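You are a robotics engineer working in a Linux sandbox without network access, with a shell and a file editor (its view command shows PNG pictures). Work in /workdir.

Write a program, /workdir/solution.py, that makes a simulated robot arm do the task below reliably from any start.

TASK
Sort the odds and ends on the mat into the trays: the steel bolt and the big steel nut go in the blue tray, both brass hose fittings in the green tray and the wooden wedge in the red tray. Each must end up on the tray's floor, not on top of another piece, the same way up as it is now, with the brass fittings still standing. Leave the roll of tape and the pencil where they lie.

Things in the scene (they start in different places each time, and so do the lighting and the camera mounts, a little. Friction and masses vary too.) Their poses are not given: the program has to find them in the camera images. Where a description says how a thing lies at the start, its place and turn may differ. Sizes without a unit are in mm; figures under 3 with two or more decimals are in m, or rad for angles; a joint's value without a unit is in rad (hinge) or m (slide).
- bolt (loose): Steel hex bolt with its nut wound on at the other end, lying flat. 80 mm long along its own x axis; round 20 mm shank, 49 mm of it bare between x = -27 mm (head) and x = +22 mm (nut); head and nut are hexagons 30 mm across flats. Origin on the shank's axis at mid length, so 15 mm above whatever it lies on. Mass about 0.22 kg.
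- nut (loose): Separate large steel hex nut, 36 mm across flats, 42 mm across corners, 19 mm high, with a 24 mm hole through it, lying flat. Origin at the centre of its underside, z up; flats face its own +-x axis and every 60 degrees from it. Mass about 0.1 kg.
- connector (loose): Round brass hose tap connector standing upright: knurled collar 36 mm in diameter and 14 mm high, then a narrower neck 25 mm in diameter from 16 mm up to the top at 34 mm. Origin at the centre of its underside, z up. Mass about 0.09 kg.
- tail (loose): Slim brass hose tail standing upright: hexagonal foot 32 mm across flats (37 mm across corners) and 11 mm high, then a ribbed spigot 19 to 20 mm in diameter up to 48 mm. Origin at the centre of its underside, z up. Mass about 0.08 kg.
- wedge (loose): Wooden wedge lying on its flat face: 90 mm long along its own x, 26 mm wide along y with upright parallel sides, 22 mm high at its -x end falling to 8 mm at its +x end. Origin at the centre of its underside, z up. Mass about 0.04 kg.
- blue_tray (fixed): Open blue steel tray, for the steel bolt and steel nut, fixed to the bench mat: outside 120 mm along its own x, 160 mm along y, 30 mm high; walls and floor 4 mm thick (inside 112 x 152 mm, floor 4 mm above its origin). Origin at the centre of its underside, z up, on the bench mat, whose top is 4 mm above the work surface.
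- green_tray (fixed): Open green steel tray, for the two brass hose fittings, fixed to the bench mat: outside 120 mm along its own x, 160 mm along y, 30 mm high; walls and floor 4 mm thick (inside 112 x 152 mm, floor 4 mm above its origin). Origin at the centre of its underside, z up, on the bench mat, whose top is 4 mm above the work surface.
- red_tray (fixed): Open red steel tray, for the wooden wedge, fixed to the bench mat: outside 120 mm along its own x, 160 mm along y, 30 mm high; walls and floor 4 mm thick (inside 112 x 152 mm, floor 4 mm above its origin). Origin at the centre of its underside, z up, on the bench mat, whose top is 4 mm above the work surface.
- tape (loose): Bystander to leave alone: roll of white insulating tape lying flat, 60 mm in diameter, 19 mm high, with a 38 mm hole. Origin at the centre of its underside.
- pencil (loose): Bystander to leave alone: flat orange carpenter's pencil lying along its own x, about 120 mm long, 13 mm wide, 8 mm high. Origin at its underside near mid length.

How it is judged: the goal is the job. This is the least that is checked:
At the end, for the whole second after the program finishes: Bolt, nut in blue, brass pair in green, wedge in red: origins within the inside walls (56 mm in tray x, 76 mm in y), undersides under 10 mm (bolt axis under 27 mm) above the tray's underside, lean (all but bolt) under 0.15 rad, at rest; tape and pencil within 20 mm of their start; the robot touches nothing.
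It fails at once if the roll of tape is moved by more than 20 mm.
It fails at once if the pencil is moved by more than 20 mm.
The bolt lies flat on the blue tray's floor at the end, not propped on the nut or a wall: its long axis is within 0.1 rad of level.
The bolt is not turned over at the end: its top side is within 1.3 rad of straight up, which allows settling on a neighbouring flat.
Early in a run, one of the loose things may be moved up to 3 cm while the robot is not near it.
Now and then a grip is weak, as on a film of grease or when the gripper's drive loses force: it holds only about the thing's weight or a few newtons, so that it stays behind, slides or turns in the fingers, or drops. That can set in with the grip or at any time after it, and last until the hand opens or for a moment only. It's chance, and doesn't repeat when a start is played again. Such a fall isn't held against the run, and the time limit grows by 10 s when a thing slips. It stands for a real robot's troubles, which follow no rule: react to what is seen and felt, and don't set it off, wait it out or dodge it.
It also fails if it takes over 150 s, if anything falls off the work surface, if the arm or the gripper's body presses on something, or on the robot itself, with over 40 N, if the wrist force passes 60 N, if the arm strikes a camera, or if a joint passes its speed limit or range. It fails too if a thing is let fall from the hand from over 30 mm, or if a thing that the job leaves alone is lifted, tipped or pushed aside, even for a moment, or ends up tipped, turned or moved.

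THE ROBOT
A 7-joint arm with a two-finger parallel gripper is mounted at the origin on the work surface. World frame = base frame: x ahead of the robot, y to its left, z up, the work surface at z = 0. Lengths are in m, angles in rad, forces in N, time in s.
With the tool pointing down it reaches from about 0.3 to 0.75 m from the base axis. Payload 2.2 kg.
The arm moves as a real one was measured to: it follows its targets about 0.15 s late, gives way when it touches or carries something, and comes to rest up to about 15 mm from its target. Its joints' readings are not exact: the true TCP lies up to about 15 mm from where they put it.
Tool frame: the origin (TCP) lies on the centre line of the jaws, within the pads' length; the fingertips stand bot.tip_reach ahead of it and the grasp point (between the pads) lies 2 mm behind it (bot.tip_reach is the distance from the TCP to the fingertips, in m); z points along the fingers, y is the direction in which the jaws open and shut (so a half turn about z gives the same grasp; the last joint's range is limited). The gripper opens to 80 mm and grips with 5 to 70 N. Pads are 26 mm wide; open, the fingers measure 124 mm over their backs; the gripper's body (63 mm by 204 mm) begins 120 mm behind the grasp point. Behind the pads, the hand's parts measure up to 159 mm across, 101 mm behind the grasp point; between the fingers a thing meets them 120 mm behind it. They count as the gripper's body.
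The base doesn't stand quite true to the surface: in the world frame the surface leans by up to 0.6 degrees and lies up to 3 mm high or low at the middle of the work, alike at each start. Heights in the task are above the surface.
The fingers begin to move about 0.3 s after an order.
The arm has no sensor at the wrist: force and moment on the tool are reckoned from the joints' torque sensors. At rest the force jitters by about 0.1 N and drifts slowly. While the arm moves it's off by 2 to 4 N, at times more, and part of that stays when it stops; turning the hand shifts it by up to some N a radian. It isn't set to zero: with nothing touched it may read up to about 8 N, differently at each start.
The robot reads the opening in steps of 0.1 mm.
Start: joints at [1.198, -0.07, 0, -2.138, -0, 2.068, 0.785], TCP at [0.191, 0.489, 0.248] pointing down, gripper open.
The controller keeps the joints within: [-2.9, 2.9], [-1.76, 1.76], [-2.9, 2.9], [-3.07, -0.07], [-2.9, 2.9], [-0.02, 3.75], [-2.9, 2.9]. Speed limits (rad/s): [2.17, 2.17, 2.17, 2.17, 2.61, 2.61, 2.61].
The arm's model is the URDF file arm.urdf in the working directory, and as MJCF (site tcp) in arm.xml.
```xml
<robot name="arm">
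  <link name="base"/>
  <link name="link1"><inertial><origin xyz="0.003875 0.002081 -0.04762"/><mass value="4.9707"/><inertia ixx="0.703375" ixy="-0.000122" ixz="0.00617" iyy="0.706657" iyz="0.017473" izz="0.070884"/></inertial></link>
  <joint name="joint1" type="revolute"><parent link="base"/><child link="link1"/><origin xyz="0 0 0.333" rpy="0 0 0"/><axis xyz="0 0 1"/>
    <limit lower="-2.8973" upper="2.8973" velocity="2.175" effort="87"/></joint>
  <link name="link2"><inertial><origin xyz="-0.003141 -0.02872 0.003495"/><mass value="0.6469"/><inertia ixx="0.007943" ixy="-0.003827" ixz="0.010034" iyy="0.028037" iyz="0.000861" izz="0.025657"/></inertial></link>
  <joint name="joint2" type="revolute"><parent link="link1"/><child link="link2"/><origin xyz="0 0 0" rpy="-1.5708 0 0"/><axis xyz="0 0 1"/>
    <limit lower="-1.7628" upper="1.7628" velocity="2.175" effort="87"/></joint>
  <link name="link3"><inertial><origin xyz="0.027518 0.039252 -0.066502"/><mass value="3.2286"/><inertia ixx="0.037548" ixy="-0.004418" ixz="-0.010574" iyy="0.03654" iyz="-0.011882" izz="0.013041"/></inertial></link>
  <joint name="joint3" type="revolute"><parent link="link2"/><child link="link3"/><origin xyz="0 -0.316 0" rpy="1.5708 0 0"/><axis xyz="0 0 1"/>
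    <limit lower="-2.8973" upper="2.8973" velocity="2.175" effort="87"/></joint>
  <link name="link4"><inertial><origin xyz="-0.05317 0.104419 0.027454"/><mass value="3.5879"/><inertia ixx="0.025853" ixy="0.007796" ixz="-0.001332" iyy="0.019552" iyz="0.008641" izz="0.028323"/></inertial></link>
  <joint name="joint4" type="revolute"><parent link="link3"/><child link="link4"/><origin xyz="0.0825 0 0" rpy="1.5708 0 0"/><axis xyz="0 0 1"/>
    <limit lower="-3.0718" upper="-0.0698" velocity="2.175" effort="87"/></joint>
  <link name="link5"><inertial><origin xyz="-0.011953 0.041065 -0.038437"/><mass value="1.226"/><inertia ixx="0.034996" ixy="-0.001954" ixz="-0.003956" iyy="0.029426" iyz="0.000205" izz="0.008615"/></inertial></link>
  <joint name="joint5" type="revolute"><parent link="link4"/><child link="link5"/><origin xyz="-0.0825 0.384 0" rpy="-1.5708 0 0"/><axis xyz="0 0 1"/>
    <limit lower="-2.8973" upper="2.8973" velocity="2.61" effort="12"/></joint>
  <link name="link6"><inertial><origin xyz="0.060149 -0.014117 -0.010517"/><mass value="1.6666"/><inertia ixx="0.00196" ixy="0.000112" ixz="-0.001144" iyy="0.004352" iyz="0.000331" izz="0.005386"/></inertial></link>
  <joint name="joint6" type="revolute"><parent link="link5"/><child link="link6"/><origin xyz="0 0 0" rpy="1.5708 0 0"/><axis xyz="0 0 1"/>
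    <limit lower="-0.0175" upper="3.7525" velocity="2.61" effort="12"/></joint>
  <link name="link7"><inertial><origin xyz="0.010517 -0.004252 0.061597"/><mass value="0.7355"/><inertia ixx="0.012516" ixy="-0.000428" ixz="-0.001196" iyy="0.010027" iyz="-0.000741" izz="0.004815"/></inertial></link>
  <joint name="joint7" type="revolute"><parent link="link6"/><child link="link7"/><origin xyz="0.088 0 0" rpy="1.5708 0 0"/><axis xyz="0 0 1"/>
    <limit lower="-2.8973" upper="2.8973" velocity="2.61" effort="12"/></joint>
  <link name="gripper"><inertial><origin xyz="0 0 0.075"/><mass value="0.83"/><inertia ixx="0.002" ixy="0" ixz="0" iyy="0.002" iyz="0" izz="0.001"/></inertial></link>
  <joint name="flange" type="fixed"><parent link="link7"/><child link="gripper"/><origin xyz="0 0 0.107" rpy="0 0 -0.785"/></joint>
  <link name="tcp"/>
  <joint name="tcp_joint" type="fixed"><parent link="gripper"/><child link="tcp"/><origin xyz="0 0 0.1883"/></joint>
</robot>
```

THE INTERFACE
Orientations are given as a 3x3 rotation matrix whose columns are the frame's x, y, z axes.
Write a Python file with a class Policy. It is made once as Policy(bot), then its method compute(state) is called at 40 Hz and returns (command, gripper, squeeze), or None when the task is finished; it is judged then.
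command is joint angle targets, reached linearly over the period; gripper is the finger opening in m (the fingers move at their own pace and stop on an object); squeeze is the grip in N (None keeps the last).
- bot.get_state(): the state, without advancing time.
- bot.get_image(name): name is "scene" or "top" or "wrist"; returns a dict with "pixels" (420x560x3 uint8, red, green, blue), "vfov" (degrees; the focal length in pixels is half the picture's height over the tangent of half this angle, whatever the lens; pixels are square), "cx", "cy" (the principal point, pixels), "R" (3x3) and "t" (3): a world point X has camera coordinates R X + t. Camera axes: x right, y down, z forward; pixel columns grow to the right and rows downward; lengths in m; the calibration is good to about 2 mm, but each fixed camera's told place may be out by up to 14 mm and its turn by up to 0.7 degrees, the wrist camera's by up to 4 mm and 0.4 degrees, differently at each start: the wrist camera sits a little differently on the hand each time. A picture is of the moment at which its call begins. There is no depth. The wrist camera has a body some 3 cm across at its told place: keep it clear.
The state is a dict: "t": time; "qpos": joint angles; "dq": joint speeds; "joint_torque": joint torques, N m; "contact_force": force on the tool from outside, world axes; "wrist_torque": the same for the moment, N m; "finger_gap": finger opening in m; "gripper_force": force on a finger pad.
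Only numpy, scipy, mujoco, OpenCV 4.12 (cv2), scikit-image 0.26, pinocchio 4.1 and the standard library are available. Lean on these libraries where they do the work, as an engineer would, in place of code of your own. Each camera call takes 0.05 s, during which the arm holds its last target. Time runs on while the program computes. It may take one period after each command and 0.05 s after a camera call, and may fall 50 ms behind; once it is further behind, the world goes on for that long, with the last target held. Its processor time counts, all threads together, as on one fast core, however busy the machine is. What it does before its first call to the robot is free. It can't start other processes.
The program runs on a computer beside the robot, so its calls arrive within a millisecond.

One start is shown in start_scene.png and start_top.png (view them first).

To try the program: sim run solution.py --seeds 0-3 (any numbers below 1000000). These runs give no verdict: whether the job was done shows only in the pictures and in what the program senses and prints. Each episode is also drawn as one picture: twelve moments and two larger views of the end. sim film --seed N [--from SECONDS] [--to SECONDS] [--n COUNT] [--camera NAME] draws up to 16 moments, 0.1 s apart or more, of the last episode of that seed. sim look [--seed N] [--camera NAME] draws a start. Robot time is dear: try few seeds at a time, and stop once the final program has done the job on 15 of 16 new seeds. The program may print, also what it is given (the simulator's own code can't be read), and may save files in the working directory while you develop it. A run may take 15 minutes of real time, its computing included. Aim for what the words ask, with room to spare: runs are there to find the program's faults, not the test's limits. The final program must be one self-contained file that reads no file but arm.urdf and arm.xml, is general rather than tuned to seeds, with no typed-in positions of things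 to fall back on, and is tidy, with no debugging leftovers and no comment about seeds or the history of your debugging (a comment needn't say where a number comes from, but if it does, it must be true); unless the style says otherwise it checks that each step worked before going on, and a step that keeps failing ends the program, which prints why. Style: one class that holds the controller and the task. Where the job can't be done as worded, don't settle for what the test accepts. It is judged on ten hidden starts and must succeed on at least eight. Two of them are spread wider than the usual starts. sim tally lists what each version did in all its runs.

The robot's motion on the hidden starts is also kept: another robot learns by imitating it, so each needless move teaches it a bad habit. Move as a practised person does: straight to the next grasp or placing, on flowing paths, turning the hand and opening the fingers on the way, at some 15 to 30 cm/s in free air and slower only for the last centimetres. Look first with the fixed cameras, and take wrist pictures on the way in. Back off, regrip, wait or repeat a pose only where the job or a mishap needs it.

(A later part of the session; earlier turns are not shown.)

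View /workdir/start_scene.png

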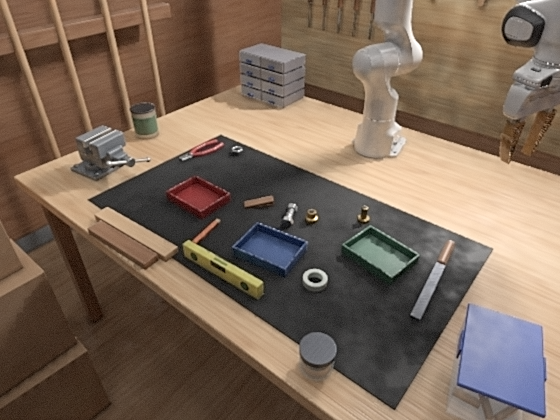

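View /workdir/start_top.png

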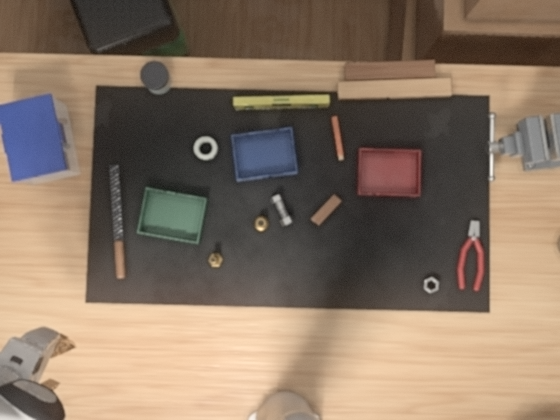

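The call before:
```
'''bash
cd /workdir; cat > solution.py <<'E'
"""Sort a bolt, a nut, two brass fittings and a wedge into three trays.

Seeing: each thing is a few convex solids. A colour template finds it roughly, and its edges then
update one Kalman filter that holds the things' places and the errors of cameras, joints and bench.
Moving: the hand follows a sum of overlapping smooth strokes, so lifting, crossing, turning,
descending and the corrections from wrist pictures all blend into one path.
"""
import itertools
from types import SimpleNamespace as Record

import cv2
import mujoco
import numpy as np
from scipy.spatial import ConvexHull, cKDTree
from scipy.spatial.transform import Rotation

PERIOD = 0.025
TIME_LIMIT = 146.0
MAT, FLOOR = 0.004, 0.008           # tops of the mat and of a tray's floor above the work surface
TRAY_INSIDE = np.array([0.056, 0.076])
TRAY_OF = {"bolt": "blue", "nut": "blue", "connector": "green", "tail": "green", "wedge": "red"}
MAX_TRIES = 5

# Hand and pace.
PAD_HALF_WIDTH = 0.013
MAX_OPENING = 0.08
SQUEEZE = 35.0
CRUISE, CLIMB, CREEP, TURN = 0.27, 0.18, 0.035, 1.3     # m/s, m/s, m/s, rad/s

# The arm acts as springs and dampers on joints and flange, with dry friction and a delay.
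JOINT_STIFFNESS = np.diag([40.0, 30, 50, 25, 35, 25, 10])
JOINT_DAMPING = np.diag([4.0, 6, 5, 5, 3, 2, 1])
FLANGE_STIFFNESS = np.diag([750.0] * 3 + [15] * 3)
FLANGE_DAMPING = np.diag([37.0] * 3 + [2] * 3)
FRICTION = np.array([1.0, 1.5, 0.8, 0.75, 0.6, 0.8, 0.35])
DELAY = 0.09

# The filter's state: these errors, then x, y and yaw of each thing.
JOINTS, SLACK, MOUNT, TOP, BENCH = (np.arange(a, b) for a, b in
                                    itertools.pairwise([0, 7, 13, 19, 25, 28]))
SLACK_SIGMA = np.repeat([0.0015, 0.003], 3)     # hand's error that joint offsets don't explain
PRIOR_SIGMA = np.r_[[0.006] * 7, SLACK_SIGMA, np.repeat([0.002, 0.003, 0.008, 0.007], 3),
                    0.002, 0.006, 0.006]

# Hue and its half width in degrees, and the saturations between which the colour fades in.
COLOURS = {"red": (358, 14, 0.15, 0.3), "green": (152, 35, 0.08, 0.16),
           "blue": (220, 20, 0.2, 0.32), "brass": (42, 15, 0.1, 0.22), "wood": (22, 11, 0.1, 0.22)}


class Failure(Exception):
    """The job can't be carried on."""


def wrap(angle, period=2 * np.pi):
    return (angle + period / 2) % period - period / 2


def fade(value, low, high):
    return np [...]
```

View /workdir/m.png

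```text
 take 3ms
   search blue 0.58 28ms   fit blue 0.13/0 2ms
   search green 0.61 26ms   fit green 0.42/0 2ms
   search red 0.58 25ms   fit red 0.13/0 2ms
   search wedge 0.61 38ms   fit wedge 0.62/0 2ms
   search tape 0.60 6ms   fit tape 0.39/0 2ms
   search pencil 0.49 24ms   fit pencil 0.55/0 2ms
   search nut 0.69 10ms   fit nut 0.58/0 2ms
   search bolt 0.69 37ms   fit bolt 0.42/0 2ms
   search connector 0.62 7ms   fit connector 0.62/0 2ms
   search tail 0.55 12ms   fit tail 0.35/0 2ms
 tail take 2ms   fit finger 0.57/2 1ms   fit finger 0.85/0 1ms   fit green 0.41/4 2ms   fit red 0.11/0 3ms
   search wedge 0.74 6ms   fit wedge 0.43/1 2ms   fit wedge 0.70/1 2ms
   search nut 0.82 4ms   fit nut 0.48/1 2ms
   search connector 0.74 2ms   fit connector 0.24/1 3ms   fit tail 0.47/1 2ms   fit tail 0.48/1 2ms   fit tail 0.30/1 2ms
 [-1.8  4.8 -2.2 -4.   3.7 -0.7  2.7 -0.   0.2 -0.7  0.4  0.4 -0.7  0.1 -0.5  1.4  0.3 -0.9  0.1  3.   0.2  3.4  0.5  3.9 -4.4  1.4 -0.5  2.3]
tip above mat 132.04259243201432

 tail take 2ms   fit finger 0.55/10 2ms   fit finger 0.81/0 1ms   fit green 0.27/2 1ms
   search nut 0.79 4ms   fit nut 0.46/0 2ms
   search tail 0.72 4ms   fit connector 0.24/4 2ms   fit tail 0.52/2 2ms   fit tail 0.30/2 2ms   fit tail 0.31/3 2ms
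 [-1.3  4.4 -3.4 -3.3  7.6 -0.8  2.   0.3 -0.2 -0.6  0.7  0.6 -0.4  0.3 -0.4  1.6  0.2 -1.7 -0.5  2.5  0.5  3.4  0.1  3.5 -3.6  1.3 -0.3  2.2]
tip above mat 55.31475686706499

 wedge take 2ms   fit finger 0.26/11 1ms   fit finger 0.54/0 1ms   fit green 0.34/1 1ms   fit red 0.12/0 3ms
   search wedge 0.85 6ms   fit wedge 0.66/0 3ms   fit wedge 0.60/1 2ms
   search nut 0.84 4ms   fit nut 0.65/2 2ms
 [-0.9  4.2 -3.1 -3.2  8.9  0.5  3.   0.6 -0.  -0.2  0.2 -0.2 -0.   0.3 -0.4  1.5  0.4 -1.7 -0.2  2.3  0.6  3.2 -0.   3.2 -2.8  1.2 -0.4  3.1]
tip above mat 128.46365146079884

 wedge take 2ms   fit finger 0.21/4 2ms   fit finger 0.51/0 1ms   fit green 0.17/2 1ms   fit red 0.04/0 2ms
   search wedge 0.88 6ms   fit wedge 0.64/1 2ms   fit wedge 0.51/1 2ms
   search nut 0.84 4ms   fit nut 0.65/0 2ms
 [-0.6  4.1 -4.  -2.5 10.5  0.   2.8  0.8 -0.5 -0.2  0.1  0.  -0.   0.3 -0.5  1.3  0.1 -1.7 -0.2  2.1  0.6  3.1 -0.1  3.  -2.2  1.3 -0.6  4.1]
tip above mat 56.089930519247474

 nut take 2ms   fit finger 0.42/7 1ms   fit finger 0.70/0 1ms   fit green 0.26/2 1ms   fit red 0.22/0 3ms
   search wedge 0.75 5ms   fit wedge 0.59/2 2ms
   search nut 0.86 4ms   fit nut 0.58/1 2ms
   search tail 0.54 4ms   fit connector 0.23/0 2ms   fit tail 0.36/0 2ms   fit tail 0.32/1 1ms   fit tail 0.42/2 2ms
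 [-0.1  4.2 -4.6 -3.9 12.6 -0.5  3.4  0.8  0.7  0.1  1.1 -0.2 -0.3  0.3 -0.5  0.7  0.8 -2.2 -0.2  2.3  1.2  3.4 -0.7  3.4 -1.6  1.  -0.5  3.1]
tip above mat 129.67838552071296

 nut take 2ms   fit finger 0.28/2 1ms   fit finger 0.80/0 1ms   fit red 0.24/1 3ms
   search wedge 0.74 5ms   fit wedge 0.44/0 2ms
   search nut 0.86 4ms   fit nut 0.61/0 2ms
 [ 0.   4.1 -4.7 -3.6 12.8 -0.9  3.6  0.8  0.6 -0.   0.8 -0.1 -0.3  0.3 -0.4  0.9  0.8 -2.3 -0.2  2.2  1.2  3.4 -0.8  3.4 -1.5  1.1 -0.8  3.3]
tip above mat 56.72641228085816

 bolt take 2ms   fit finger 0.20/2 1ms   fit finger 0.57/0 1ms   fit blue 0.32/2 3ms   fit red 0.52/1 3ms
   search bolt 0.56 5ms   fit bolt 0.38/1 2ms   fit bolt 0.59/2 2ms
   search connector 0.67 1ms   fit connector 0.55/7 2ms   fit tail 0.45/3 2ms   fit tail 0.43/3 2ms   fit tail 0.38/3 1ms
 [ 1.1  5.3 -4.4 -3.5 12.3 -0.3  3.1  0.5  0.1 -0.7 -0.2  0.1  0.5  0.2 -0.4  1.   0.9 -1.9 -0.2  1.5  1.7  2.3 -0.8  3.8 -0.1  1.2 -0.3  1.8]
tip above mat 131.0849270409134

 bolt take 2ms   fit finger 0.18/9 2ms   fit finger 0.50/0 1ms   fit blue 0.52/2 2ms
   search bolt 0.49 5ms   fit bolt 0.51/0 2ms   fit bolt 0.38/3 2ms
   search connector 0.69 1ms   fit connector 0.57/0 2ms   fit tail 0.23/2 2ms   fit tail 0.20/0 2ms   fit tail 0.40/3 2ms
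 [ 0.5  5.6 -4.7 -3.  13.  -0.5  4.   0.5 -0.3 -0.7  0.2  0.1 -0.4  0.2 -0.5  0.9  0.7 -2.   0.   1.4  1.3  3.6 -1.1  3.7 -0.5  1.4 -0.   1.3]
tip above mat 54.65355043393377

 conn take 2ms   fit finger 0.33/10 1ms   fit finger 0.53/0 1ms   fit blue 0.44/1 1ms
   search connector 0.67 1ms   fit connector 0.62/0 2ms   fit tail 0.28/0 2ms   fit tail 0.32/0 2ms   fit tail 0.30/0 2ms
 [ 0.5  5.5 -4.  -3.3 14.  -0.1  4.7  0.8 -0.2 -0.6  0.1 -0.6 -0.2  0.2 -0.4  0.9  0.9 -1.9  0.2  1.2  1.4  3.8 -1.2  3.6 -0.2  1.3 -0.6  1.2]
tip above mat 128.07406808764472

 conn take 2ms   fit finger 0.50/3 1ms   fit finger 0.49/0 1ms
   search connector 0.66 1ms   fit connector 0.55/0 2ms
 [ 0.6  5.5 -3.9 -3.1 14.1 -0.4  4.7  0.7 -0.4 -0.6  0.2 -0.5 -0.2  0.2 -0.4  0.9  0.9 -2.   0.2  1.2  1.5  3.9 -1.2  3.5 -0.1  1.4 -0.8  1.2]
tip above mat 54.85801174498575

 red take 2ms   fit finger 0.32/1 1ms   fit finger 0.53/0 1ms   fit blue 0.39/2 1ms   fit green 0.29/1 1ms   fit red 0.34/1 1ms
   search tape 0.78 2ms   fit tape 0.73/0 2ms
   search nut 0.83 4ms   fit nut 0.50/2 2ms
   search bolt 0.74 5ms   fit bolt 0.50/0 2ms   fit bolt 0.37/1 2ms
 [-0.   5.7 -2.7 -3.1 15.2 -0.8  5.8 -0.1  1.  -0.   1.3  0.2 -1.2  0.3 -0.5  0.8  0.7 -2.2  0.4  1.   1.7  4.6 -1.2  3.5 -0.9  1.4 -0.7  0.2]
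tip above mat 131.96116288826738

 touch take 2ms   fit finger 0.32/0 1ms   fit finger 0.35/3 1ms
 [-0.   5.7 -2.7 -3.1 15.2 -0.8  5.8 -0.   0.5 -0.   0.6  0.1 -0.6  0.3 -0.5  0.8  0.7 -2.2  0.4  1.   1.7  4.6 -1.2  3.5 -0.9  1.4 -0.7  0.2]
tip above mat -1.1745181009163428
```

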